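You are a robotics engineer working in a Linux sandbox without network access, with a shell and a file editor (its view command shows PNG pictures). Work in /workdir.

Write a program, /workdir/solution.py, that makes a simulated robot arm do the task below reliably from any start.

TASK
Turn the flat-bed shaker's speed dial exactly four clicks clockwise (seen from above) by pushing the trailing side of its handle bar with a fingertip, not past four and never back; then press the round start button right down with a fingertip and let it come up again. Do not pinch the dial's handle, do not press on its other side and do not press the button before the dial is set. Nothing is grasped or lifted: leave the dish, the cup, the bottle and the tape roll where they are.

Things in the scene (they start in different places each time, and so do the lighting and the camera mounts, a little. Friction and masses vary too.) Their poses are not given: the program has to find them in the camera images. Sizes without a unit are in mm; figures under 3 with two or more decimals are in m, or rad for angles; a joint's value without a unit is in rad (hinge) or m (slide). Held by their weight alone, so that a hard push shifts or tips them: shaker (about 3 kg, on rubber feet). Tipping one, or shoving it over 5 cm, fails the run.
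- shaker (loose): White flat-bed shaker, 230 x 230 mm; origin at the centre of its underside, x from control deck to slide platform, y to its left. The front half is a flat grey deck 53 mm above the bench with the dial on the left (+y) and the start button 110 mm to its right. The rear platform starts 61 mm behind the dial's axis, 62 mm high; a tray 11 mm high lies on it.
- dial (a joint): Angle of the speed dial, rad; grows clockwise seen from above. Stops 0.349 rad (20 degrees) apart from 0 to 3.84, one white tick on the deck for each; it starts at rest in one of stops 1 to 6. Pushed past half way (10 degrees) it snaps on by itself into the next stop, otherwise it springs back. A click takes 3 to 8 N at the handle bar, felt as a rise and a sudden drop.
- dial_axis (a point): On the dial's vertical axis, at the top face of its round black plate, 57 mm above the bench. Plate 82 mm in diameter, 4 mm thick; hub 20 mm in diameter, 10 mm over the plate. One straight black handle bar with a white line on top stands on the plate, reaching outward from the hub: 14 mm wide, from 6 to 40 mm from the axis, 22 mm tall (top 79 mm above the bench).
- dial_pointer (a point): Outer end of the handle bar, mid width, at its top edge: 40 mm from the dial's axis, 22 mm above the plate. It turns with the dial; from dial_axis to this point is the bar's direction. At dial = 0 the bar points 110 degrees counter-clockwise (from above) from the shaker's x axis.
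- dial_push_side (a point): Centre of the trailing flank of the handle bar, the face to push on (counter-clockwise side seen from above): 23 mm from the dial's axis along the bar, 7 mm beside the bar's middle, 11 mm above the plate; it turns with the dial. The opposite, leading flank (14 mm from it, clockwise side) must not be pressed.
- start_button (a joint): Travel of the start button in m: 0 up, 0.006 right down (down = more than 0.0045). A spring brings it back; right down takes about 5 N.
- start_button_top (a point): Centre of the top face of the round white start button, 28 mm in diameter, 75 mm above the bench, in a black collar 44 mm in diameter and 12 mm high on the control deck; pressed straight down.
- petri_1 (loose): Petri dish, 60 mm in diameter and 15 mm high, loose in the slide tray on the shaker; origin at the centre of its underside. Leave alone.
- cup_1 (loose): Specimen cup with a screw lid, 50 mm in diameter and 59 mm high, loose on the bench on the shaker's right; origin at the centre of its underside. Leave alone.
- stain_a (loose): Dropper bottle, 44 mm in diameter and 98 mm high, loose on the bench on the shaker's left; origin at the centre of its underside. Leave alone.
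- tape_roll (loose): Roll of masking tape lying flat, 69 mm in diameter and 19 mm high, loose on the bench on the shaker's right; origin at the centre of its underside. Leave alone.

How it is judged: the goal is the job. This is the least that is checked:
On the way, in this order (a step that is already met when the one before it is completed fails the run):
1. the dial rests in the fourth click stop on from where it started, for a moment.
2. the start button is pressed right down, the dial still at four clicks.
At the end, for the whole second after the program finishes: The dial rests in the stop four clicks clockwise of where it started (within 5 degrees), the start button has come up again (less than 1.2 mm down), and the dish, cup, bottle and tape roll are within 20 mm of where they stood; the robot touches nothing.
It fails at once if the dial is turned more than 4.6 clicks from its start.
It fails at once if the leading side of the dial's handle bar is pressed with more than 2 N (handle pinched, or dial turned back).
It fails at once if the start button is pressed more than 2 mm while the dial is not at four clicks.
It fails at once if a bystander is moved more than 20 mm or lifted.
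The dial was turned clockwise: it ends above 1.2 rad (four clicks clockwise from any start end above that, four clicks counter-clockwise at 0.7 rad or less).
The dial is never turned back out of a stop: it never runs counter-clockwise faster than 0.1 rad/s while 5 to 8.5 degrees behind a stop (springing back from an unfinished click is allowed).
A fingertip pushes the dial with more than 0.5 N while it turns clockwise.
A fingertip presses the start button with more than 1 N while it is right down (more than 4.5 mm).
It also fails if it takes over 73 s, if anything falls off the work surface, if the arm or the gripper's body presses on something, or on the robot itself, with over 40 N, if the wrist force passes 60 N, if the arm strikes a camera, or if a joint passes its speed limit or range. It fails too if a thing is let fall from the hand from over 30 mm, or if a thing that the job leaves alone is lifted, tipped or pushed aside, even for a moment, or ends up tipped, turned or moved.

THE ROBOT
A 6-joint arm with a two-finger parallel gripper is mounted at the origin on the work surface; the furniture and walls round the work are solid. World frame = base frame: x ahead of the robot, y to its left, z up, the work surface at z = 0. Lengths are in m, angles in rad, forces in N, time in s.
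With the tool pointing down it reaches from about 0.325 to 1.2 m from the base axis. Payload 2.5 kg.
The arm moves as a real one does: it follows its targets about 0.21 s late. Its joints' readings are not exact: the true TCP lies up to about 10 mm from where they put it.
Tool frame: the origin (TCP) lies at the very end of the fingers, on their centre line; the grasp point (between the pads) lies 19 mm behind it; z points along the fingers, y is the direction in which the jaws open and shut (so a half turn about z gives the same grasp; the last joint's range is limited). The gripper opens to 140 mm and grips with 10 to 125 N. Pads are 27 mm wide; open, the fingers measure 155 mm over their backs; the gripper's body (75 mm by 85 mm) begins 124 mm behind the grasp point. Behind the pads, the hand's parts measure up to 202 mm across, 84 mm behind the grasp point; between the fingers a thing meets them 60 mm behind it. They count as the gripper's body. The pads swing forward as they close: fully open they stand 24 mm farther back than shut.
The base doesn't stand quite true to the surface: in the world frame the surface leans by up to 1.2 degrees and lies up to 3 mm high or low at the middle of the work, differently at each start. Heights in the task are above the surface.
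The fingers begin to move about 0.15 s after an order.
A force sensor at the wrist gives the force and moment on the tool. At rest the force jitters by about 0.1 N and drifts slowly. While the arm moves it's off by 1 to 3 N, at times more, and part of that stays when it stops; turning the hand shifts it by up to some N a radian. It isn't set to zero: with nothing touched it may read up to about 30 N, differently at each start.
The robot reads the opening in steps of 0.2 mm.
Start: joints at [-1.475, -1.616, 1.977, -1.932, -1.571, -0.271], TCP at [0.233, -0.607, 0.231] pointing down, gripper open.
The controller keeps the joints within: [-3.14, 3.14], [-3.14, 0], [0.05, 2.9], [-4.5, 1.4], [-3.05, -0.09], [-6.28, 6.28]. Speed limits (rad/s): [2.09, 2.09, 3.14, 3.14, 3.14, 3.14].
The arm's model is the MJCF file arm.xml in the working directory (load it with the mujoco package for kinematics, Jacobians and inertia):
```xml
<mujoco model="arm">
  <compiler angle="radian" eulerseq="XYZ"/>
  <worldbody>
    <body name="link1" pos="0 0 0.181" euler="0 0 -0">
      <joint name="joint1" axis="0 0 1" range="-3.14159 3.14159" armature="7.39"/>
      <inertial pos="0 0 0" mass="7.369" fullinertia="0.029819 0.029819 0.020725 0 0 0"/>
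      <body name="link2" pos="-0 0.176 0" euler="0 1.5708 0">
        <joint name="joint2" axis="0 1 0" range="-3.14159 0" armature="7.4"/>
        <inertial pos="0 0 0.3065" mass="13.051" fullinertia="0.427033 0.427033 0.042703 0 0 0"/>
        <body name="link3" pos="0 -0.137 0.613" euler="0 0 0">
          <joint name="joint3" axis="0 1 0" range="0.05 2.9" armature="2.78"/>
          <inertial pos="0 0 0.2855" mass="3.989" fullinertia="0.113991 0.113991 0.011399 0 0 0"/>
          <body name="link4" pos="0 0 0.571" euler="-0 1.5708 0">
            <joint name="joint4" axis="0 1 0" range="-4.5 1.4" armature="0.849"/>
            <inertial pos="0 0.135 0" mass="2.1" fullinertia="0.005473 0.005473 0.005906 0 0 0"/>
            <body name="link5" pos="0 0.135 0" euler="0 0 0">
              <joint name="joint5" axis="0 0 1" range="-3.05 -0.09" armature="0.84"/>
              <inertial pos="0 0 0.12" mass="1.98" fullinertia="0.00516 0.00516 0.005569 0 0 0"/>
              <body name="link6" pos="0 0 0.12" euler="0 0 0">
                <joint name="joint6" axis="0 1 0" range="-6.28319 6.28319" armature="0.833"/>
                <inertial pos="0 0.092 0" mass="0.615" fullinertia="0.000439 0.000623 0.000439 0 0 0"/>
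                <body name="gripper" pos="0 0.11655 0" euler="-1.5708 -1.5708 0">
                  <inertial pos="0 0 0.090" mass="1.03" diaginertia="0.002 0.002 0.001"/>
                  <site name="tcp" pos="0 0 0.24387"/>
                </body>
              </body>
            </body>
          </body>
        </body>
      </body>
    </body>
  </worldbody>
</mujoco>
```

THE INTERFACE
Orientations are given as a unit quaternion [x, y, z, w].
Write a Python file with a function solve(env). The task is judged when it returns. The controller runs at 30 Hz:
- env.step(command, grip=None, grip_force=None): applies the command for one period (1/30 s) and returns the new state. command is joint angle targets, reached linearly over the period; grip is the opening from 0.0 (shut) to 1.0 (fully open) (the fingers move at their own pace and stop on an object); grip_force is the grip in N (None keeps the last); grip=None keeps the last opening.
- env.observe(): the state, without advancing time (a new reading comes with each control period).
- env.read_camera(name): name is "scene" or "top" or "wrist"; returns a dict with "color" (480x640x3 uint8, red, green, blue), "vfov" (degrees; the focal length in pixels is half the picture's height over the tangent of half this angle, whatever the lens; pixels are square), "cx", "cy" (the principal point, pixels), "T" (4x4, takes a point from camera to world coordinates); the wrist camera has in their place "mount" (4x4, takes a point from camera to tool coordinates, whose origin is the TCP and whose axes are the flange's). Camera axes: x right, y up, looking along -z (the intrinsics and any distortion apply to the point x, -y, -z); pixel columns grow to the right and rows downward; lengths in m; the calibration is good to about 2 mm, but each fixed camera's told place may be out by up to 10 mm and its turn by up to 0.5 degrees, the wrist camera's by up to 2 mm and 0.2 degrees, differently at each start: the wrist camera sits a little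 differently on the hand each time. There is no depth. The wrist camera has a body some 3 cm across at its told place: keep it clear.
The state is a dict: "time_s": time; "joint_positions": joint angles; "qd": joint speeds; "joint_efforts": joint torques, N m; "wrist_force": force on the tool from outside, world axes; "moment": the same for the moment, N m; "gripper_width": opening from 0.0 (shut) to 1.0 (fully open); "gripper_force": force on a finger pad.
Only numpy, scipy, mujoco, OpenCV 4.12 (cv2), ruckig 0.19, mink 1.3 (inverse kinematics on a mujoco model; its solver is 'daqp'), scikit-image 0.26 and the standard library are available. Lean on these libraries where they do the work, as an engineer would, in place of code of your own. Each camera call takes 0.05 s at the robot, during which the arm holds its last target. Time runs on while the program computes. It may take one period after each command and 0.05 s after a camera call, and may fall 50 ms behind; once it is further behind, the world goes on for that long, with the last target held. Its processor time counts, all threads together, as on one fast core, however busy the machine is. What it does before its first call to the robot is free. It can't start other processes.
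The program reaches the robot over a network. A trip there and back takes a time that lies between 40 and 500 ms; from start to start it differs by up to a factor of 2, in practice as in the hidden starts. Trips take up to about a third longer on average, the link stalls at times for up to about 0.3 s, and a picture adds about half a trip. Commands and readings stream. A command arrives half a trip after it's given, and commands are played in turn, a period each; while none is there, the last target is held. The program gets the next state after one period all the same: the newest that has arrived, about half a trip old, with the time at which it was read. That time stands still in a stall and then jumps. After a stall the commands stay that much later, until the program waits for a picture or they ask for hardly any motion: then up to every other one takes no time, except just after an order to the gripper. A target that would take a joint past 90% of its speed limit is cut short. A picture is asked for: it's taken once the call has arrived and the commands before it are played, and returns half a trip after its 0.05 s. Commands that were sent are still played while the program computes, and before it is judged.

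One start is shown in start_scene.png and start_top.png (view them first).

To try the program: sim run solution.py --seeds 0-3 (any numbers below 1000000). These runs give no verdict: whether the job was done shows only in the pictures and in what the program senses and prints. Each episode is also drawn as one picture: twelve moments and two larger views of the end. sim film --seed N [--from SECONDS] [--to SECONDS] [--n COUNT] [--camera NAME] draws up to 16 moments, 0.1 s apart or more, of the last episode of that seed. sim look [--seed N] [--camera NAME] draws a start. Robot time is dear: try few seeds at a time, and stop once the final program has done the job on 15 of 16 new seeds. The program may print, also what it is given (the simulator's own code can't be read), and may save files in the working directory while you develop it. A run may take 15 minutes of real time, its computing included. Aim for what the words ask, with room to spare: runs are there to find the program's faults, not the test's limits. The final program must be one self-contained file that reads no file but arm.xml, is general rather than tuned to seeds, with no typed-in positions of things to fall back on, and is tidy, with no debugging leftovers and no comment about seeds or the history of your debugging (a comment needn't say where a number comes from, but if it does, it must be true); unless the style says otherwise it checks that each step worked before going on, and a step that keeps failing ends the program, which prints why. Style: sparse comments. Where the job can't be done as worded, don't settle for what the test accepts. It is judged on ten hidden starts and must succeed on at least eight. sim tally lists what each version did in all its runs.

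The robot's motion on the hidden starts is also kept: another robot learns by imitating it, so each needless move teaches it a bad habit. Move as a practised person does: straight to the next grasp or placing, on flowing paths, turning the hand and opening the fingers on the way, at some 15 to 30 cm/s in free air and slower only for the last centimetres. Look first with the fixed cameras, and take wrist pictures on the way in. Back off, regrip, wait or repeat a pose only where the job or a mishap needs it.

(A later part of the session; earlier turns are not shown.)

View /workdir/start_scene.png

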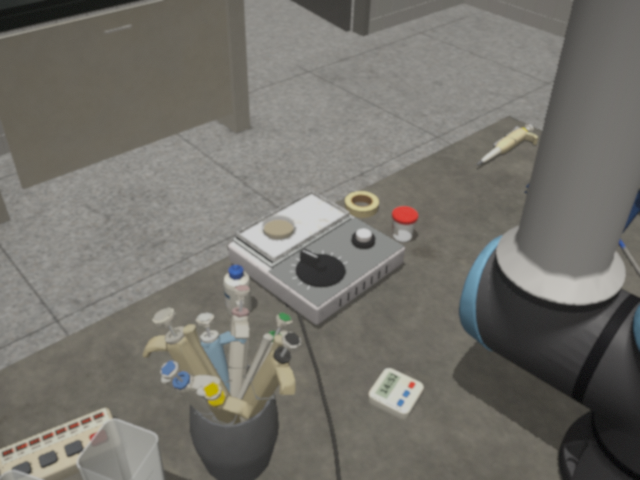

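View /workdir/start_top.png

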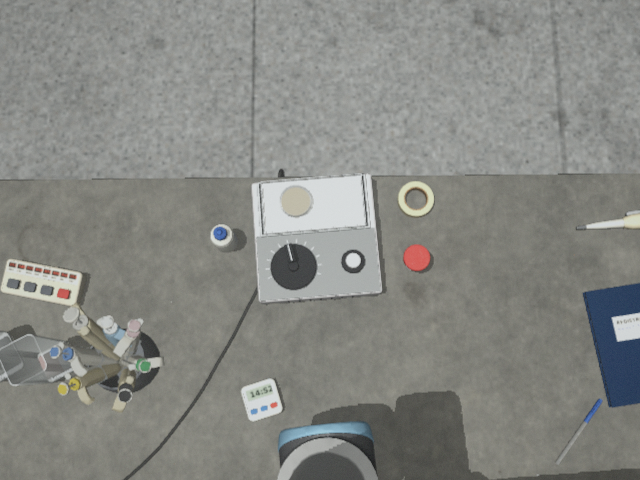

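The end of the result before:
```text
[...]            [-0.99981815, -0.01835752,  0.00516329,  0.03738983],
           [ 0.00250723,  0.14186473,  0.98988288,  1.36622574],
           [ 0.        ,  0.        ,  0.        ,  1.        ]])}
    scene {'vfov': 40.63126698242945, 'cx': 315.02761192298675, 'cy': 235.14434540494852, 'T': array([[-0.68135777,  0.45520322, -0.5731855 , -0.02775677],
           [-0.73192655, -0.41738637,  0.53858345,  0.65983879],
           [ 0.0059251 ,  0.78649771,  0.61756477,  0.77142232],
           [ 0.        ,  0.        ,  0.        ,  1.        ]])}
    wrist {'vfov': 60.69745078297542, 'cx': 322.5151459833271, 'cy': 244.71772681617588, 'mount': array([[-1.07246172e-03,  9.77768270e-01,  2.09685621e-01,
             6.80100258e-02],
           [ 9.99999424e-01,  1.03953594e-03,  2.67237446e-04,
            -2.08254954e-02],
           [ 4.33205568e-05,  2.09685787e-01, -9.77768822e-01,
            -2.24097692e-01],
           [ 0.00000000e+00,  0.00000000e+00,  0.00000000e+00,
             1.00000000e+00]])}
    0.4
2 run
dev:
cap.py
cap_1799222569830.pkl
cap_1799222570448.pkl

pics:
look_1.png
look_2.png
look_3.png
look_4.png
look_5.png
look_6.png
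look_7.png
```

```bash
cd /workdir; python -c "
import cv2,numpy as np
im=[cv2.imread(f'pics/look_{i}.png') for i in range(1,7)]
print(im[0].shape)
cv2.imwrite('dev/m.png',np.vstack([np.hstack(im[:3]),np.hstack(im[3:])]))"
```

View /workdir/dev/m.png

View /workdir/pics/look_7.png

```text
(480, 640, 3)
```

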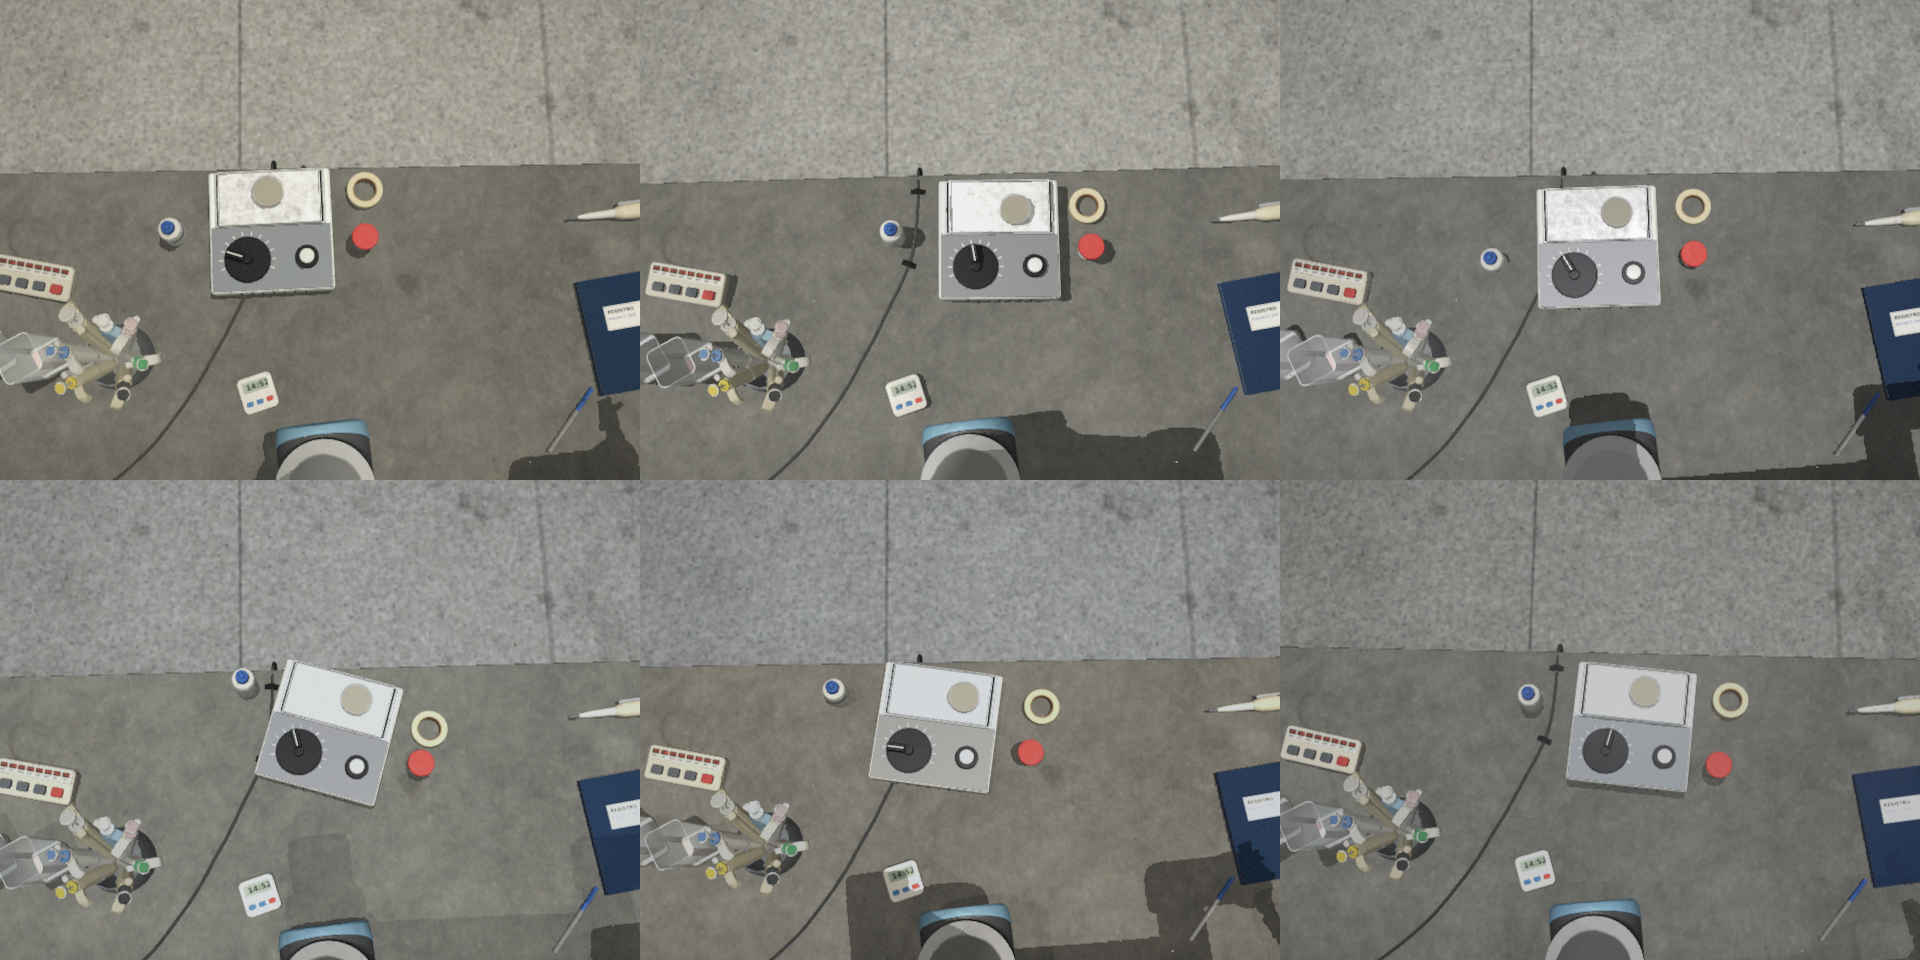

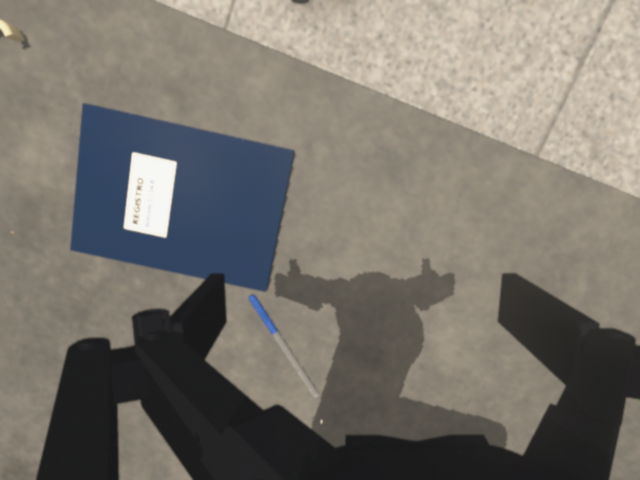

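```bash
cd /workdir; cat > dev/base.py <<'E'
import cv2
import mujoco
import numpy as np
from scipy.ndimage import map_coordinates
from scipy.optimize import least_squares
from scipy.spatial.transform import Rotation

DT = 1 / 30
CLICK = np.radians(20)
PLATE_Z, PLATE_R = 0.057, 0.041
BAR_H = 0.022
BUTTON_H, BUTTON_GAP = 0.018, 0.110

class Failure(Exception):
    pass

def heading(a):
    a = np.asarray(a, float)
    return np.stack([np.cos(a), np.sin(a), np.zeros_like(a)], -1)
UP = np.array([0.0, 0.0, 1.0])
def wrap(a):
    return (a + np.pi) % (2 * np.pi) - np.pi

class View:
    def __init__(self, shot, pose):
        self.gray = shot["color"].astype(np.float32).mean(2)
        self.f = 0.5 * self.gray.shape[0] / np.tan(np.radians(shot["vfov"]) / 2)
        self.c = np.array([shot["cx"], shot["cy"]])
        self.R, self.origin = pose[:3, :3], pose[:3, 3]
    def project(self, p):
        v = (p - self.origin) @ self.R
        return self.c + self.f * v[..., :2] * [1, -1] / -v[..., 2:]
    def sample(self, p):
        uv = self.project(p)
        return map_coordinates(self.gray, [uv[..., 1], uv[..., 0]], order=1, mode="nearest")

def coarse(view):
    px = 0.002
    xs, ys = np.arange(0.25, 0.95, px), np.arange(-0.45, 0.45, px)
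    grid = np.stack([*np.meshgrid(xs, ys, indexing="ij"), np.full((len(xs), len(ys)), PLATE_Z)], -1)
    flat = np.log(view.sample(grid) + 10)
    k = np.arange(-28, 29) * px
    r = np.hypot(*np.meshgrid(k, k))
    def ring(img, a, b):
        m = ((r >= a) & (r < b)).astype(np.float32)
        return cv2.filter2D(img, -1, m / m.sum())
    plate = ring(flat, 0.043, 0.052) - ring(flat, 0.0, 0.038)
    i = np.unravel_index(plate.argmax(), plate.shape)
    axis = grid[i].copy()
    grid[..., 2] += BUTTON_H
    flat = np.log(view.sample(grid) + 10)
    knob = ring(flat, 0, 0.012) - ring(flat, 0.016, 0.021)
    knob[np.abs(np.linalg.norm((grid - axis)[..., :2], axis=-1) - BUTTON_GAP) > 0.008] = -1
    j = np.unravel_index(knob.argmax(), knob.shape)
    a = np.radians(np.arange(0, 360, 1.0))
    line = view.sample(axis + BAR_H * UP + heading(a)[:, None] * np.linspace(0.012, 0.034, 12)[:, None]).mean(1)
    return axis, grid[j].copy(), a[line.argmax()], plate[i], knob[j]

class Arm:
    def __init__(self):
        self.m = mujoco.MjModel.from_xml_path("arm.xml")
        self.d = mujoco.MjData(self.m)
    def fk(self, q):
        self.d.qpos[:] = q
        mujoco.mj_kinematics(self.m, self.d)
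        T = np.eye(4); T[:3, :3] = self.d.site_xmat[0].reshape(3, 3); T[:3, 3] = self.d.site_xpos[0]
        return T
    def ik(self, p, yaw, q):
        x = heading(yaw); R = np.column_stack([x, np.cross(-UP, x), -UP])
        q = q.copy(); J = np.zeros((6, 6))
        for _ in range(10):
            T = self.fk(q)
            e = np.r_[p - T[:3, 3], Rotation.from_matrix(R @ T[:3, :3].T).as_rotvec()]
            if np.abs(e).max() < 1e-6: break
            mujoco.mj_comPos(self.m, self.d); mujoco.mj_jacSite(self.m, self.d, J[:3], J[3:], 0)
            q += np.linalg.solve(J, e)
        return q
E
cat > dev/t1.py <<'E'
exec(open('dev/base.py').read())
import pickle,glob
for f in sorted(glob.glob('dev/cap_*.pkl')):
    s,d=pickle.load(open(f,'rb'))
    print(coarse(View(d['top'],d['top']['T'])))
print(Arm().fk(s['joint_positions']))
E
python dev/t1.py
cat dev/base.py > dev/hover.py; cat >> dev/hover.py <<'E'
import pickle,time
def solve(env):
    arm=Arm(); log=[]; shots=[]
    s=env.observe(); q=s['joint_positions'].copy()
    top=env.read_camera('top'); axis,btn,bar,_,_=coarse(View(top,top['T']))
    bar=wrap(bar); print(axis,btn,np.degrees(bar))
    T=arm.fk(q); cur=np.r_[T[:3,3],np.arctan2(T[1,0],T[0,0])]
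    def go(g,dur):
        nonlocal q,cur
        n=int(dur*30)
        for i in range(1,n+1):
            u=i/n; w=cur+(g-cur)*(10*u**3-15*u**4+6*u**5)
            q=arm.ik(w[:3],w[3],q); log.append((q,env.step(q,grip=0.0,grip_force=60)))
        cur=g
    def snap():
        t0=env.observe(); sh=env.read_camera('wrist'); shots.append((sh,t0,env.observe()))
    def pose(a,h): return np.r_[axis+0.029*heading(a)+0.028*heading(a+np.pi/2)+h*UP,a-np.pi/2]
    go(pose(bar,0.08),4); snap(); go(cur,0.6); snap()
    go(pose(bar,0.045),0.8); go(cur,0.6); snap()
    go(pose(bar-4*CLICK,0.045),2); go(cur,0.6); snap()
    pickle.dump((top,shots,log),open('/workdir/dev/hov_%d.pkl'%int(time.time()*1000),'wb'))
E
sim run dev/hover.py --seeds 1-2
python -c "
import pickle,glob,cv2,numpy as np
rows=[]
for f in sorted(glob.glob('dev/hov_*.pkl')):
    top,shots,log=pickle.load(open(f,'rb'))
    rows.append(np.hstack([s[0]['color'][...,::-1] for s in shots[1:]]))
cv2.imwrite('dev/m.png',np.vstack(rows))"
```

View /workdir/dev/m.png

```text
(array([0.538, 0.166, 0.057]), array([0.54 , 0.056, 0.075]), np.float64(1.239183768915974), np.float32(1.0267725), np.float32(1.2817636))
(array([0.52 , 0.052, 0.057]), array([ 0.556, -0.052,  0.075]), np.float64(0.12217304763960307), np.float32(0.8634615), np.float32(1.274529))
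[[ 3.58635307e-01 -9.33477754e-01 -8.69029202e-06  2.33101951e-01]
 [-9.33477754e-01 -3.58635307e-01  8.22526188e-06 -6.06773905e-01]
 [-1.07947445e-05  5.16232495e-06 -1.00000000e+00  2.31203356e-01]
 [ 0.00000000e+00  0.00000000e+00  0.00000000e+00  1.00000000e+00]]
seed 1: ran (10.62 s)
  peaks (forces smoothed over 0.04 s; joint_speed as a share of its limit): {'wrist_N': 0.51, 'joint_speed': 0.44}
  printed:
    [0.538 0.166 0.057] [0.54  0.056 0.075] 71.00000000000001
seed 2: ran (10.56 s)
  peaks (forces smoothed over 0.04 s; joint_speed as a share of its limit): {'wrist_N': 0.44, 'joint_speed': 0.38}
  printed:
    [0.542 0.004 0.057] [ 0.538 -0.106  0.075] 6.999999999999997
seed 1 drawn, picture: /workdir/pics/film_4_1.png
seed 2 drawn, picture: /workdir/pics/film_4_2.png
2 run
```

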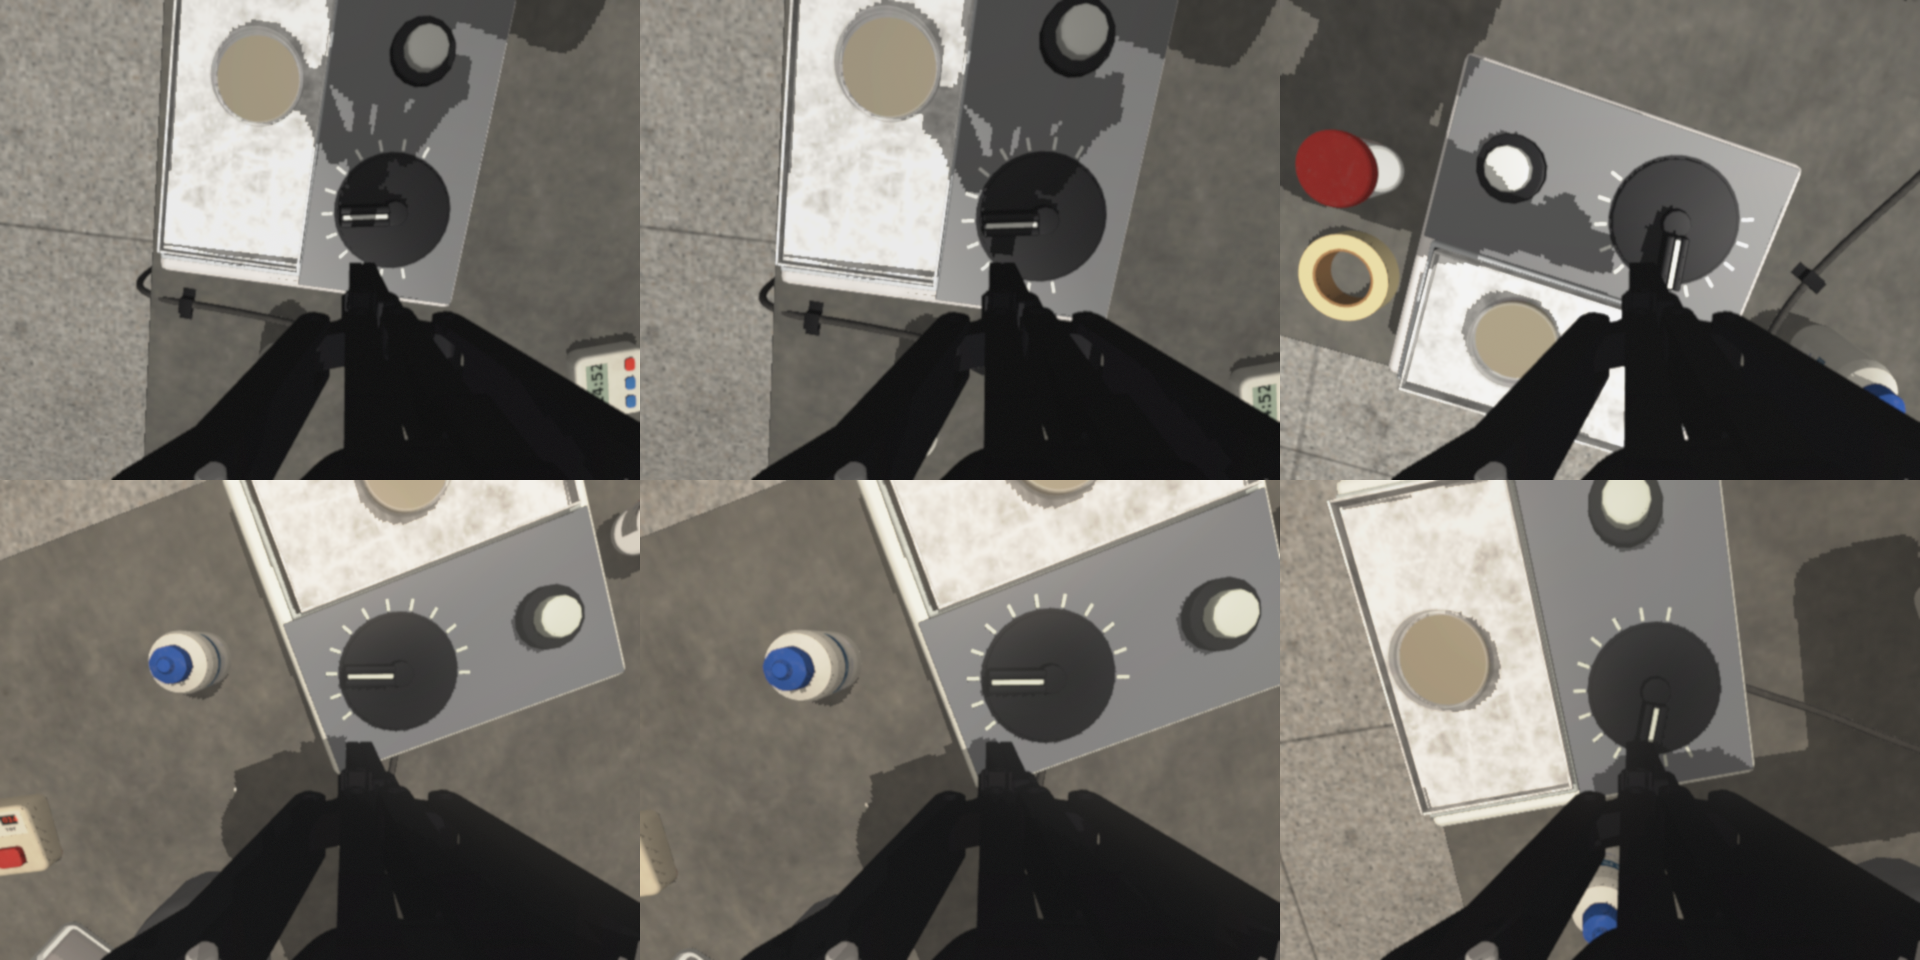

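```bash
cd /workdir; python -c "
import cv2,numpy as np,pickle,glob
m=cv2.imread('dev/m.png')
a=m[0:320,930:1170];b=m[540:860,950:1280]; c=m[100:420,1460:1780]
z=np.hstack([a,b,c]); z=(255*(z/255.)**0.7).astype(np.uint8)
cv2.imwrite('dev/z.png',cv2.resize(z,None,fx=2.2,fy=2.2,interpolation=cv2.INTER_CUBIC))
np.set_printoptions(precision=3,suppress=True,linewidth=150)
for f in sorted(glob.glob('dev/hov_*.pkl')):
    top,shots,log=pickle.load(open(f,'rb'))
    for s in shots: print(s[1]['time_s'],s[2]['time_s'],s[1]['qd'],s[2]['joint_positions']-s[1]['joint_positions'])
    for q,s in log[::8]: print(round(s['time_s'],3),s['wrist_force'],round(s['gripper_width'],3),(q-s['joint_positions']))
"
```

View /workdir/dev/z.png

```text
4.1 4.2333 [ 0.042  0.025 -0.015 -0.01  -0.     0.05 ] [ 0.004  0.002 -0.001 -0.001 -0.     0.004]
4.8333 4.9667 [-0.    -0.     0.     0.     0.001  0.   ] [ 0.  0. -0. -0.  0.  0.]
6.3667 6.5 [-0.     0.     0.001 -0.001  0.001 -0.   ] [-0.  0.  0. -0. -0. -0.]
9.1 9.2333 [-0.     0.001 -0.001  0.001 -0.001  0.001] [-0. -0.  0. -0.  0.  0.]
0.133 [-0.171 -1.541 -6.131] 0.999 [ 0. -0.  0. -0.  0.  0.]
0.4 [-0.164 -1.659 -6.46 ] 0.841 [ 0.002 -0.003  0.003 -0.     0.     0.003]
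0.667 [-0.159 -1.474 -6.237] 0.365 [ 0.011 -0.013  0.016 -0.002  0.     0.016]
0.933 [-0.629 -2.253 -6.033] 0.0 [ 0.027 -0.029  0.034 -0.004  0.     0.036]
1.2 [-0.997 -2.143 -6.067] 0.0 [ 0.048 -0.045  0.051 -0.005  0.     0.063]
1.467 [ 0.006 -1.778 -6.972] 0.0 [ 0.075 -0.057  0.061 -0.005  0.     0.096]
1.733 [-0.304 -2.335 -6.474] 0.0 [ 0.107 -0.057  0.062 -0.004  0.     0.133]
2.0 [-1.435 -0.965 -6.397] 0.0 [ 0.142 -0.043  0.051 -0.008  0.     0.171]
2.267 [ 0.619 -1.972 -6.349] 0.0 [ 0.169 -0.015  0.032 -0.017  0.     0.199]
2.533 [-0.214 -1.712 -5.609] 0.0 [ 0.177  0.018  0.01  -0.028 -0.     0.206]
2.8 [-0.757 -1.625 -7.454] 0.0 [ 0.161  0.042 -0.009 -0.033 -0.     0.186]
3.067 [-0.49  -1.214 -6.183] 0.0 [ 0.127  0.05  -0.02  -0.029 -0.     0.149]
3.333 [ 0.539 -2.012 -5.929] 0.0 [ 0.088  0.043 -0.022 -0.021 -0.     0.104]
3.6 [-0.213 -1.438 -5.851] 0.0 [ 0.051  0.028 -0.016 -0.012 -0.     0.061]
3.867 [-0.127 -1.52  -5.671] 0.0 [ 0.022  0.013 -0.008 -0.005 -0.     0.026]
4.267 [-0.006 -1.595 -6.024] 0.0 [ 0.001  0.001 -0.    -0.    -0.     0.002]
4.533 [-0.135 -1.588 -5.867] 0.0 [ 0.  0. -0. -0.  0.  0.]
4.8 [-0.094 -1.662 -5.858] 0.0 [ 0.  0. -0. -0. -0.  0.]
5.2 [-0.055 -1.509 -5.962] 0.0 [-0.     0.006  0.006 -0.011  0.    -0.   ]
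5.467 [-0.3   -1.781 -5.755] 0.0 [-0.     0.02   0.019 -0.039 -0.    -0.   ]
5.733 [ 0.112 -2.038 -6.186] 0.0 [-0.     0.012  0.01  -0.022 -0.    -0.   ]
6.0 [-0.221 -1.693 -6.247] 0.0 [ 0.     0.001  0.001 -0.003  0.    -0.   ]
6.267 [-0.05  -1.74  -5.961] 0.0 [-0.  0.  0. -0. -0. -0.]
6.667 [-0.211 -1.744 -6.058] 0.0 [-0.     0.    -0.    -0.    -0.     0.007]
6.933 [-0.117 -1.603 -5.686] 0.0 [-0.005  0.001 -0.001 -0.    -0.     0.08 ]
7.2 [-0.121 -1.715 -5.967] 0.0 [-0.013  0.002 -0.002 -0.    -0.     0.2  ]
7.467 [-0.031 -1.874 -5.983] 0.0 [-0.019  0.003 -0.003 -0.    -0.     0.292]
7.733 [-0.781 -1.859 -6.574] 0.0 [-0.02   0.004 -0.004 -0.    -0.     0.311]
8.0 [-0.632 -1.736 -5.382] 0.0 [-0.015  0.003 -0.003 -0.     0.     0.246]
8.267 [-0.915 -1.75  -6.349] 0.0 [-0.008  0.002 -0.002 -0.     0.     0.129]
8.533 [-0.433 -1.647 -5.958] 0.0 [-0.002  0.    -0.    -0.    -0.     0.029]
8.8 [-0.665 -1.847 -6.127] 0.0 [-0.     0.    -0.    -0.     0.     0.003]
9.067 [-0.592 -1.897 -6.102] 0.0 [-0. -0. -0. -0.  0.  0.]
4.1167 4.2583 [ 0.049  0.037 -0.024 -0.013  0.     0.021] [ 0.004  0.003 -0.002 -0.001 -0.     0.002]
4.8583 5.0 [ 0.     0.    -0.001  0.002 -0.001 -0.   ] [ 0.  0. -0. -0. -0. -0.]
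6.3917 6.5417 [ 0.001  0.    -0.    -0.    -0.    -0.   ] [-0.  0.  0. -0.  0.  0.]
9.1417 9.2833 [ 0.     0.    -0.    -0.    -0.     0.002] [-0.  0. -0.  0. -0.  0.]
0.15 [ 0.668 -4.051 -1.829] 0.999 [-0. -0.  0. -0.  0. -0.]
0.417 [ 0.694 -4.    -2.233] 0.856 [ 0.002 -0.004  0.004 -0.    -0.    -0.001]
0.683 [ 0.643 -4.052 -2.238] 0.379 [ 0.011 -0.019  0.02  -0.002  0.    -0.005]
0.95 [ 0.582 -4.37  -1.771] 0.0 [ 0.025 -0.041  0.044 -0.003  0.    -0.009]
1.208 [ 0.643 -4.291 -2.57 ] 0.0 [ 0.048 -0.068  0.068 -0.     0.    -0.009]
1.475 [ 1.077 -3.64  -1.614] 0.0 [ 0.08  -0.088  0.082  0.006  0.     0.001]
1.742 [-0.224 -3.893 -2.516] 0.0 [ 0.124 -0.095  0.081  0.014  0.     0.028]
2.008 [ 0.844 -4.215 -2.246] 0.0 [ 0.181 -0.076  0.065  0.011  0.     0.074]
2.283 [ 2.151 -3.39  -0.745] 0.0 [ 0.227 -0.025  0.035 -0.009  0.     0.12 ]
2.55 [ 0.879 -3.012 -2.636] 0.0 [ 0.245  0.034  0.004 -0.037 -0.     0.142]
2.817 [ 0.488 -3.701 -0.647] 0.0 [ 0.217  0.074 -0.023 -0.051 -0.     0.126]
3.075 [ 1.045 -3.518 -2.507] 0.0 [ 0.17   0.084 -0.038 -0.047 -0.     0.093]
3.342 [ 0.515 -3.08  -2.505] 0.0 [ 0.112  0.069 -0.038 -0.032 -0.     0.056]
3.608 [ 1.321 -2.709 -2.836] 0.0 [ 0.063  0.044 -0.027 -0.017 -0.     0.029]
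3.883 [ 1.084 -2.956 -2.037] 0.0 [ 0.025  0.019 -0.012 -0.007 -0.     0.011]
4.292 [ 1.135 -3.023 -1.823] 0.0 [ 0.001  0.001 -0.001 -0.    -0.     0.001]
4.55 [ 1.045 -3.161 -1.899] 0.0 [ 0.  0. -0. -0.  0.  0.]
4.825 [ 1.033 -3.108 -1.966] 0.0 [ 0.  0. -0. -0.  0.  0.]
5.225 [ 0.991 -3.154 -1.782] 0.0 [-0.     0.006  0.006 -0.012 -0.     0.   ]
5.492 [ 1.268 -3.144 -1.517] 0.0 [-0.     0.021  0.021 -0.042  0.    -0.   ]
5.758 [ 0.887 -2.907 -2.191] 0.0 [ 0.     0.013  0.011 -0.024  0.     0.   ]
6.033 [ 0.967 -3.387 -1.685] 0.0 [ 0.     0.001  0.001 -0.003 -0.     0.   ]
6.3 [ 1.045 -3.158 -1.876] 0.0 [-0.  0.  0. -0.  0.  0.]
6.717 [ 0.955 -3.142 -1.837] 0.0 [-0.     0.    -0.    -0.    -0.     0.007]
6.975 [ 0.777 -2.976 -1.696] 0.0 [-0.002  0.005 -0.004 -0.001 -0.     0.085]
7.25 [ 0.825 -3.415 -2.007] 0.0 [-0.005  0.012 -0.01  -0.001  0.     0.208]
7.508 [ 0.736 -4.16  -1.443] 0.0 [-0.007  0.017 -0.016 -0.001 -0.     0.313]
7.775 [ 0.679 -4.282 -1.217] 0.0 [-0.007  0.018 -0.017 -0.001  0.     0.335]
8.05 [-0.064 -3.289 -2.43 ] 0.0 [-0.005  0.014 -0.013 -0.001  0.     0.257]
8.308 [-0.135 -3.676 -1.523] 0.0 [-0.003  0.008 -0.007 -0.    -0.     0.141]
8.583 [ 0.227 -3.943 -1.996] 0.0 [-0.001  0.002 -0.002 -0.    -0.     0.03 ]
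8.85 [ 0.141 -4.166 -1.801] 0.0 [-0.     0.    -0.    -0.     0.     0.003]
9.117 [ 0.06  -4.172 -1.764] 0.0 [-0.  0. -0. -0. -0.  0.]
```

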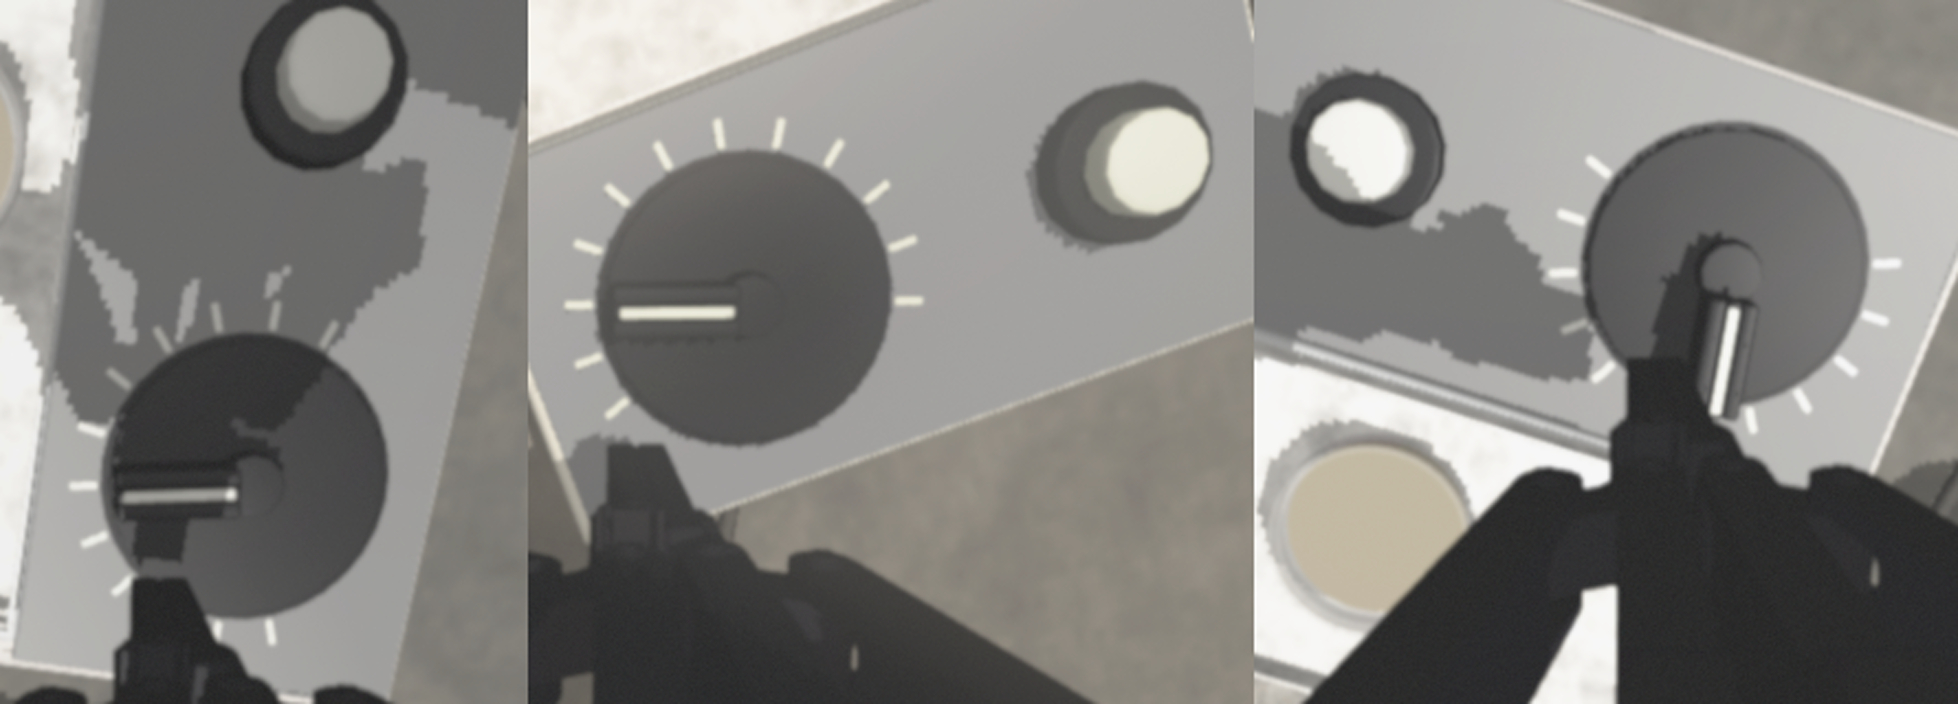

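```bash
cd /workdir; cat > solution.py <<'E'
"""Turn the shaker's dial four clicks with the shut fingers, then press its start button."""
from dataclasses import dataclass

import cv2
import mujoco
import numpy as np
from scipy.ndimage import gaussian_filter1d, map_coordinates
from scipy.optimize import least_squares
from scipy.spatial.transform import Rotation

DT = 1 / 30
UP = np.array([0.0, 0.0, 1.0])

# The shaker. Heights other than PLATE_Z are measured from the top of the dial's plate.
PLATE_Z, PLATE_R = 0.057, 0.041
DECK_H, BAR_H, COLLAR_H, BUTTON_H = -0.004, 0.022, 0.008, 0.018
BAR_HALF, TICK_R, COLLAR_R, BUTTON_R = 0.007, 0.047, 0.022, 0.014
BUTTON_OFFSET, BUTTON_TRAVEL = 0.110, 0.006
CLICK, STOP_ZERO, STOPS, CLICKS = np.radians(20), np.radians(110), 12, 4

# The hand pushes with the side of its shut pads, which faces the wrist camera.
PAD_HALF, GRIP_FORCE = 0.0135, 60
PUSH_R, PUSH_H, ENTRY_H, CLEAR_H, LOOK_H = 0.029, 0.010, 0.033, 0.042, 0.068
LEAD_IN = np.radians(22)
SNAP_GAP = np.radians(3.5)  # the dial covers the end of the last click by itself
FAST, NEAR, CLOSE, PUSH, TOUCH, CREEP = 0.28, 0.16, 0.06, 0.028, 0.012, 0.004
ACCEL = 0.5
BUMP_FORCE, JAM_FORCE, BOTTOM_FORCE = 10.0, 20.0, 9.0
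TRIES = 3


class Failure(Exception):
    pass


def heading(angle):
    angle = np.asarray(angle, float)
    return np.stack([np.cos(angle), np.sin(angle), np.zeros_like(angle)], -1)


def wrap(angle):
    return (angle + np.pi) % (2 * np.pi) - np.pi


@dataclass
class Shaker:
    axis: np.ndarray
    yaw: float

    @property
    def button(self):
        return self.axis + BUTTON_OFFSET * heading(self.yaw - np.pi / 2) + BUTTON_H * UP

    def bar_angle(self, stop):
        return self.yaw + STOP_ZERO - stop * CLICK

    def hand_pose(self, angle, height):
        """Position and yaw that lay the pads against the trailing flank of a bar at this angle."""
        behind = (BAR_HALF + PAD_HALF) * heading(angle + np.pi / 2)
        return np.r_[self.axis + PUSH_R * heading(angle) + behind + height * UP, angle - np.pi / 2]


class View:
    """A picture, sampled at world points."""

    def __init__(self, shot, pose):
        self.gray = shot["color"].mean(2, dtype=np.float32)
        self.focal = 0.5 * self.gray.shape[0] / np.tan(np.radians(shot["vfov"]) / 2)
        self.centre = np.array([shot["cx"], shot["cy"]])
        self.rotation, self.origin = pose[:3, :3], pose[:3, 3]

    def project(self, points):
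        local = (points - self.origin) @ self.rotation
        return self.centre + self.focal * local[..., :2] * [1, -1] / -local[..., 2:]

    def sample(self, points):
        pixels = self.project(points)
        return map_coordinates(self.gray, [pixels[..., 1], pixels[..., 0]], order=1, mode="nearest")

    def shade(self, points):
        """Log brightness, whose contrasts are much the same in light and in shadow."""
        return np.log(self.sample(points) + 10)


def level_grid(xs, ys, z):
    return np.stack(np.broadcast_arrays(xs[:, None], ys[None, :], z), -1)


def find_shaker(view):
    """Rough pose from the top camera: a dark disc with a dark-ringed white disc beside it."""
    cell = 0.002
    grid = level_grid(np.arange(0.28, 0.92, cell), np.arange(-0.45, 0.45, cell), PLATE_Z)
    span = np.arange(-27, 28) * cell
    radius = np.hypot(span[:, None], span)

    def ring(image, inner, outer):
        kernel = ((radius >= inner) & (radius < outer)).astype(np.float32)
        return cv2.filter2D(image, -1, kernel / kernel.sum())

    low, high = view.shade(grid), view.shade(grid + BUTTON_H * UP)
    plate = ring(low, PLATE_R + 0.002, PLATE_R + 0.011) - ring(low, 0, PLATE_R - 0.003)
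    button = ring(high, 0, BUTTON_R - 0.002) - ring(high, BUTTON_R + 0.002, COLLAR_R - 0.001)
    plates, buttons = (
        (score > 0.3) & (score == cv2.dilate(score, np.ones((15, 15), np.uint8)))
        for score in (plate, button)
    )
    offset = grid[buttons][None] - grid[plates][:, None]
    paired = np.abs(np.linalg.norm(offset, axis=-1) - BUTTON_OFFSET) < 0.008
    if not paired.any():
        return None
    score = paired * plate[plates][:, None] * button[buttons][None]
    i, j = np.unravel_index(score.argmax(), score.shape)
    return Shaker(grid[plates][i], np.arctan2(offset[i, j, 0], -offset[i, j, 1]))


def centre_on_plate(view, shaker):
    """Shift the pose to where most of the plate's rim shows in the picture."""
    span = np.arange(-0.04, 0.041, 0.002)
    grid = level_grid(shaker.axis[0] + span, shaker.axis[1] + span, shaker.axis[2])[:, :, None]
    out = heading(np.linspace(0, 2 * np.pi, 24, endpoint=False))
    step = view.shade(grid + (PLATE_R + 0.003) * out) - view.shade(grid + (PLATE_R - 0.003) * out)
    votes = gaussian_filter1d(gaussian_filter1d(step.clip(0, 0.3).mean(-1), 1, 0), 1, 1)
    return Shaker(grid[np.unravel_index(votes.argmax(), votes.shape)][0], shaker.yaw)


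def outline(view, shaker):
    """Points on the plate's rim, the collar's rim and the ticks, with the direction across each."""
    points, across = [], []
    for centre, radius, top, count in (
        (shaker.axis, PLATE_R, 0.0, 48),
        (shaker.button - BUTTON_H * UP, COLLAR_R, COLLAR_H, 24),
    ):
        out = heading(np.linspace(0, 2 * np.pi, count, endpoint=False))
        rim = centre + radius * out
        wall_shows = np.sum((view.origin - rim) * out, -1) > 0
        points.append(rim + np.where(wall_shows, DECK_H, top)[:, None] * UP)
        across.append(out)
    ticks = shaker.bar_angle(np.arange(STOPS))
    points.append(shaker.axis + TICK_R * heading(ticks) + DECK_H * UP)
    across.append(heading(ticks + np.pi / 2))
    return np.vstack(points), np.vstack(across)


def fit_shaker(view, guess):
    """Fit the outline to a wrist picture; None if too little of it is found."""
    shaker, cell = guess, 0.00025
    for reach in (0.006, 0.003, 0.0015):
        points, across = outline(view, shaker)
        span = np.arange(-reach - 0.002, reach + 0.0021, cell)
        profile = view.sample(points[:, None] + across[:, None] * span[:, None])
        response = gaussian_filter1d(profile, 2, order=1)
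        response[-STOPS:] = -3 * gaussian_filter1d(profile[-STOPS:], 3, order=2)
        response = response[:, 8:-8]
        seen = response.max(1) > 0.02 * profile.mean(1) + 0.3
        found = view.project(points + across * span[8 + response.argmax(1), None])
        normal = view.project(points + across * 0.001) - view.project(points)
        normal /= np.linalg.norm(normal, axis=1, keepdims=True)

        def misfit(x):
            model = view.project(outline(view, Shaker(x[:3], x[3]))[0])
            return np.sum((model - found) * normal, 1)[seen]

        if seen.sum() < 30:
            return None
        fit = least_squares(misfit, np.r_[shaker.axis, shaker.yaw], loss="cauchy",
                            f_scale=250 * reach, x_scale=[1, 1, 3, 15], xtol=1e-4, max_nfev=12)
        shaker = Shaker(fit.x[:3], fit.x[3])
    good = seen.copy()
    good[seen] = np.abs(fit.fun) < 1.0
    if good.sum() < 36 or good[-STOPS:].sum() < 4 or abs(shaker.axis[2] - PLATE_Z) > 0.022:
        return None
    return shaker


def read_dial(view, shaker):
    """The dial's position in clicks, from the white line on the bar."""
    stops = np.arange(-0.5, STOPS - 0.5, 0.025)
    along = heading(shaker.bar_angle(stops))[:, None] * np.linspace(0.014, 0.034, 15)[:, None]
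    line = view.shade(shaker.axis + BAR_H * UP + along).mean(1)
    return stops[gaussian_filter1d(line, 4).argmax()]


def plan(poses, speeds, rounding):
    """Poses a period apart along a polyline with rounded corners, with one speed per leg."""
    poses = np.array(poses)
    legs = np.linalg.norm(np.diff(poses, axis=0) * [1, 1, 1, 0.02], axis=1)
    marks = np.r_[0, np.cumsum(legs + 1e-9)]
    along, ds = np.linspace(0, marks[-1], int(marks[-1] / 0.0002) + 3, retstep=True)
    path = np.column_stack([np.interp(along, marks, column) for column in poses.T])
    sigma = min(rounding / ds, len(path) / 8)
    pad = int(4 * sigma) + 1
    padded = np.pad(path, ((pad, pad), (0, 0)), "reflect", reflect_type="odd")
    path = gaussian_filter1d(padded, sigma, axis=0)[pad:-pad]

    limit = np.array(speeds)[np.searchsorted(marks[1:-1], along)] ** 2
    limit[[0, -1]] = 0
    gain = 2 * ACCEL * along
    limit = np.minimum.accumulate(limit - gain) + gain
    limit = np.minimum.accumulate((limit + gain)[::-1])[::-1] - gain
    speed = np.sqrt(limit.clip(0))
    times = np.r_[0, np.cumsum(2 * ds / (speed[1:] + speed[:-1]))]
    progress = np.interp(np.arange(-3, times[-1] / DT + 4) * DT, times, along)
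    progress = np.convolve(progress, np.array([1, 2, 2, 2, 1]) / 8, "valid")
    return np.column_stack([np.interp(progress, along, column) for column in path.T])


class Robot:
    """Moves the shut hand, pointing down, through poses (x, y, z, yaw)."""

    def __init__(self, env):
        self.env = env
        self.model = mujoco.MjModel.from_xml_path("arm.xml")
        self.data = mujoco.MjData(self.model)
        self.state = env.observe()
        self.joints = np.array(self.state["joint_positions"])
        frame = self.frame(self.joints)
        self.target = np.r_[frame[:3, 3], np.arctan2(frame[1, 0], frame[0, 0])]
        self.forces = [self.state["wrist_force"]]

    def frame(self, joints):
        self.data.qpos[:] = joints
        mujoco.mj_kinematics(self.model, self.data)
        frame = np.eye(4)
        frame[:3, :3] = self.data.site("tcp").xmat.reshape(3, 3)
        frame[:3, 3] = self.data.site("tcp").xpos
        return frame

    @property
    def tip(self):
        return self.frame(self.state["joint_positions"])[:3, 3]

    def force(self, periods=2):
        return np.mean(self.forces[-periods:], axis=0)

    def step(self, pose):
        ahead = heading(pose[3])
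        wanted = np.column_stack([ahead, np.cross(ahead, UP), -UP])
        jacobian = np.zeros((6, 6))
        for _ in range(3):
            frame = self.frame(self.joints)
            turn = Rotation.from_matrix(wanted @ frame[:3, :3].T).as_rotvec()
            mujoco.mj_comPos(self.model, self.data)
            mujoco.mj_jacSite(self.model, self.data, jacobian[:3], jacobian[3:], 0)
            self.joints = self.joints + np.linalg.solve(jacobian, np.r_[pose[:3] - frame[:3, 3], turn])
        self.target = np.array(pose)
        self.state = self.env.step(self.joints, grip=0.0, grip_force=GRIP_FORCE)
        self.forces.append(self.state["wrist_force"])

    def move(self, poses, speeds, rounding=0.003, stop=None):
        """Follow the poses; False if the stop condition cut the move short."""
        for pose in plan([self.target, *poses], speeds, rounding):
            self.step(pose)
            if stop and stop():
                return False
        return True

    def settle(self, tolerance):
        for _ in range(30):
            if np.linalg.norm(self.tip - self.target[:3]) < tolerance:
                return
            self.step(self.target)

    def wrist_view(self):
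        shot = self.env.read_camera("wrist")
        self.state = self.env.observe()
        return View(shot, self.frame(self.state["joint_positions"]) @ shot["mount"])
E
cat > dev/t2.py <<'E'
import sys; sys.path.insert(0,'.')
from solution import *
import pickle,glob,time
np.set_printoptions(precision=4,suppress=True)
class E:
    def observe(s): return {'joint_positions':np.zeros(6),'wrist_force':np.zeros(3)}
R=Robot(E()); ims=[]
for f in sorted(glob.glob('dev/hov_*.pkl')):
    top,shots,log=pickle.load(open(f,'rb'))
    t=time.process_time(); v=View(top,top['T']); g=find_shaker(v); print(g,read_dial(v,g),time.process_time()-t)
    for sh,a,b in shots:
        t=time.process_time()
        v=View(sh,R.frame(b['joint_positions'])@sh['mount']); c=centre_on_plate(v,g); s=fit_shaker(v,c)
        print('  ',c.axis,s,s and read_dial(v,s),time.process_time()-t)
        im=cv2.resize(sh['color'][...,::-1],None,fx=2,fy=2)
        for p in v.project(outline(v,s)[0]): cv2.circle(im,tuple(np.round(p*2+.5).astype(int)),2,(0,0,255),-1)
        ims.append(im[:660,500:])
cv2.imwrite('dev/m.png',np.vstack([np.hstack(ims[2:4]),np.hstack(ims[6:8])]))
for i in range(1,7):
    sh=dict(top,color=cv2.imread(f'pics/look_{i}.png')[...,::-1]); v=View(sh,sh['T']); g=find_shaker(v); print(g,read_dial(v,g))
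E
OMP_NUM_THREADS=1 python dev/t2.py
```

View /workdir/dev/m.png

```text
Shaker(axis=array([0.542, 0.004, 0.057]), yaw=np.float64(-0.036347621019020664)) 5.025000000000005 0.05522344400000001
   [0.54  0.004 0.057] Shaker(axis=array([0.5435, 0.0026, 0.0723]), yaw=np.float64(-0.028901497168962932)) 4.975000000000005 0.030790926999999968
   [0.54  0.004 0.057] Shaker(axis=array([0.5432, 0.0019, 0.0723]), yaw=np.float64(-0.033716329623942505)) 4.975000000000005 0.031772822000000034
   [0.54  0.002 0.057] Shaker(axis=array([0.543 , 0.0018, 0.0708]), yaw=np.float64(-0.026011207594244662)) 4.975000000000005 0.026361833000000057
   [0.544 0.002 0.057] Shaker(axis=array([0.5441, 0.0009, 0.0666]), yaw=np.float64(-0.02458353372326147)) 5.075000000000005 0.024279365999999913
Shaker(axis=array([0.538, 0.166, 0.057]), yaw=np.float64(0.01817981507297828)) 1.9750000000000023 0.054447935
   [0.55  0.158 0.057] Shaker(axis=array([0.5527, 0.1601, 0.0767]), yaw=np.float64(0.01718801252071282)) 1.950000000000002 0.028263185999999996
   [0.55  0.156 0.057] Shaker(axis=array([0.5522, 0.159 , 0.0766]), yaw=np.float64(0.017361348015954903)) 1.9750000000000023 0.02470615900000006
   [0.55  0.156 0.057] Shaker(axis=array([0.5521, 0.1588, 0.0747]), yaw=np.float64(0.015311771324934212)) 1.950000000000002 0.02806109400000001
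   [0.552 0.156 0.057] Shaker(axis=array([0.5548, 0.1552, 0.0747]), yaw=np.float64(0.03198405969809809)) 2.000000000000002 0.02452798300000003
Shaker(axis=array([0.538, 0.166, 0.057]), yaw=np.float64(0.01817981507297828)) 1.9750000000000023
Shaker(axis=array([0.522, 0.004, 0.057]), yaw=np.float64(-0.018865686021670786)) 4.975000000000005
Shaker(axis=array([0.508, 0.08 , 0.057]), yaw=np.float64(0.0)) 3.9500000000000037
Shaker(axis=array([0.512, 0.072, 0.057]), yaw=np.float64(-0.2808377246212029)) 4.100000000000004
Shaker(axis=array([0.516, 0.126, 0.057]), yaw=np.float64(-0.15264932839526515)) 1.2250000000000014
Shaker(axis=array([0.514, 0.024, 0.057]), yaw=np.float64(-0.13131543898308803)) 6.0750000000000055
```

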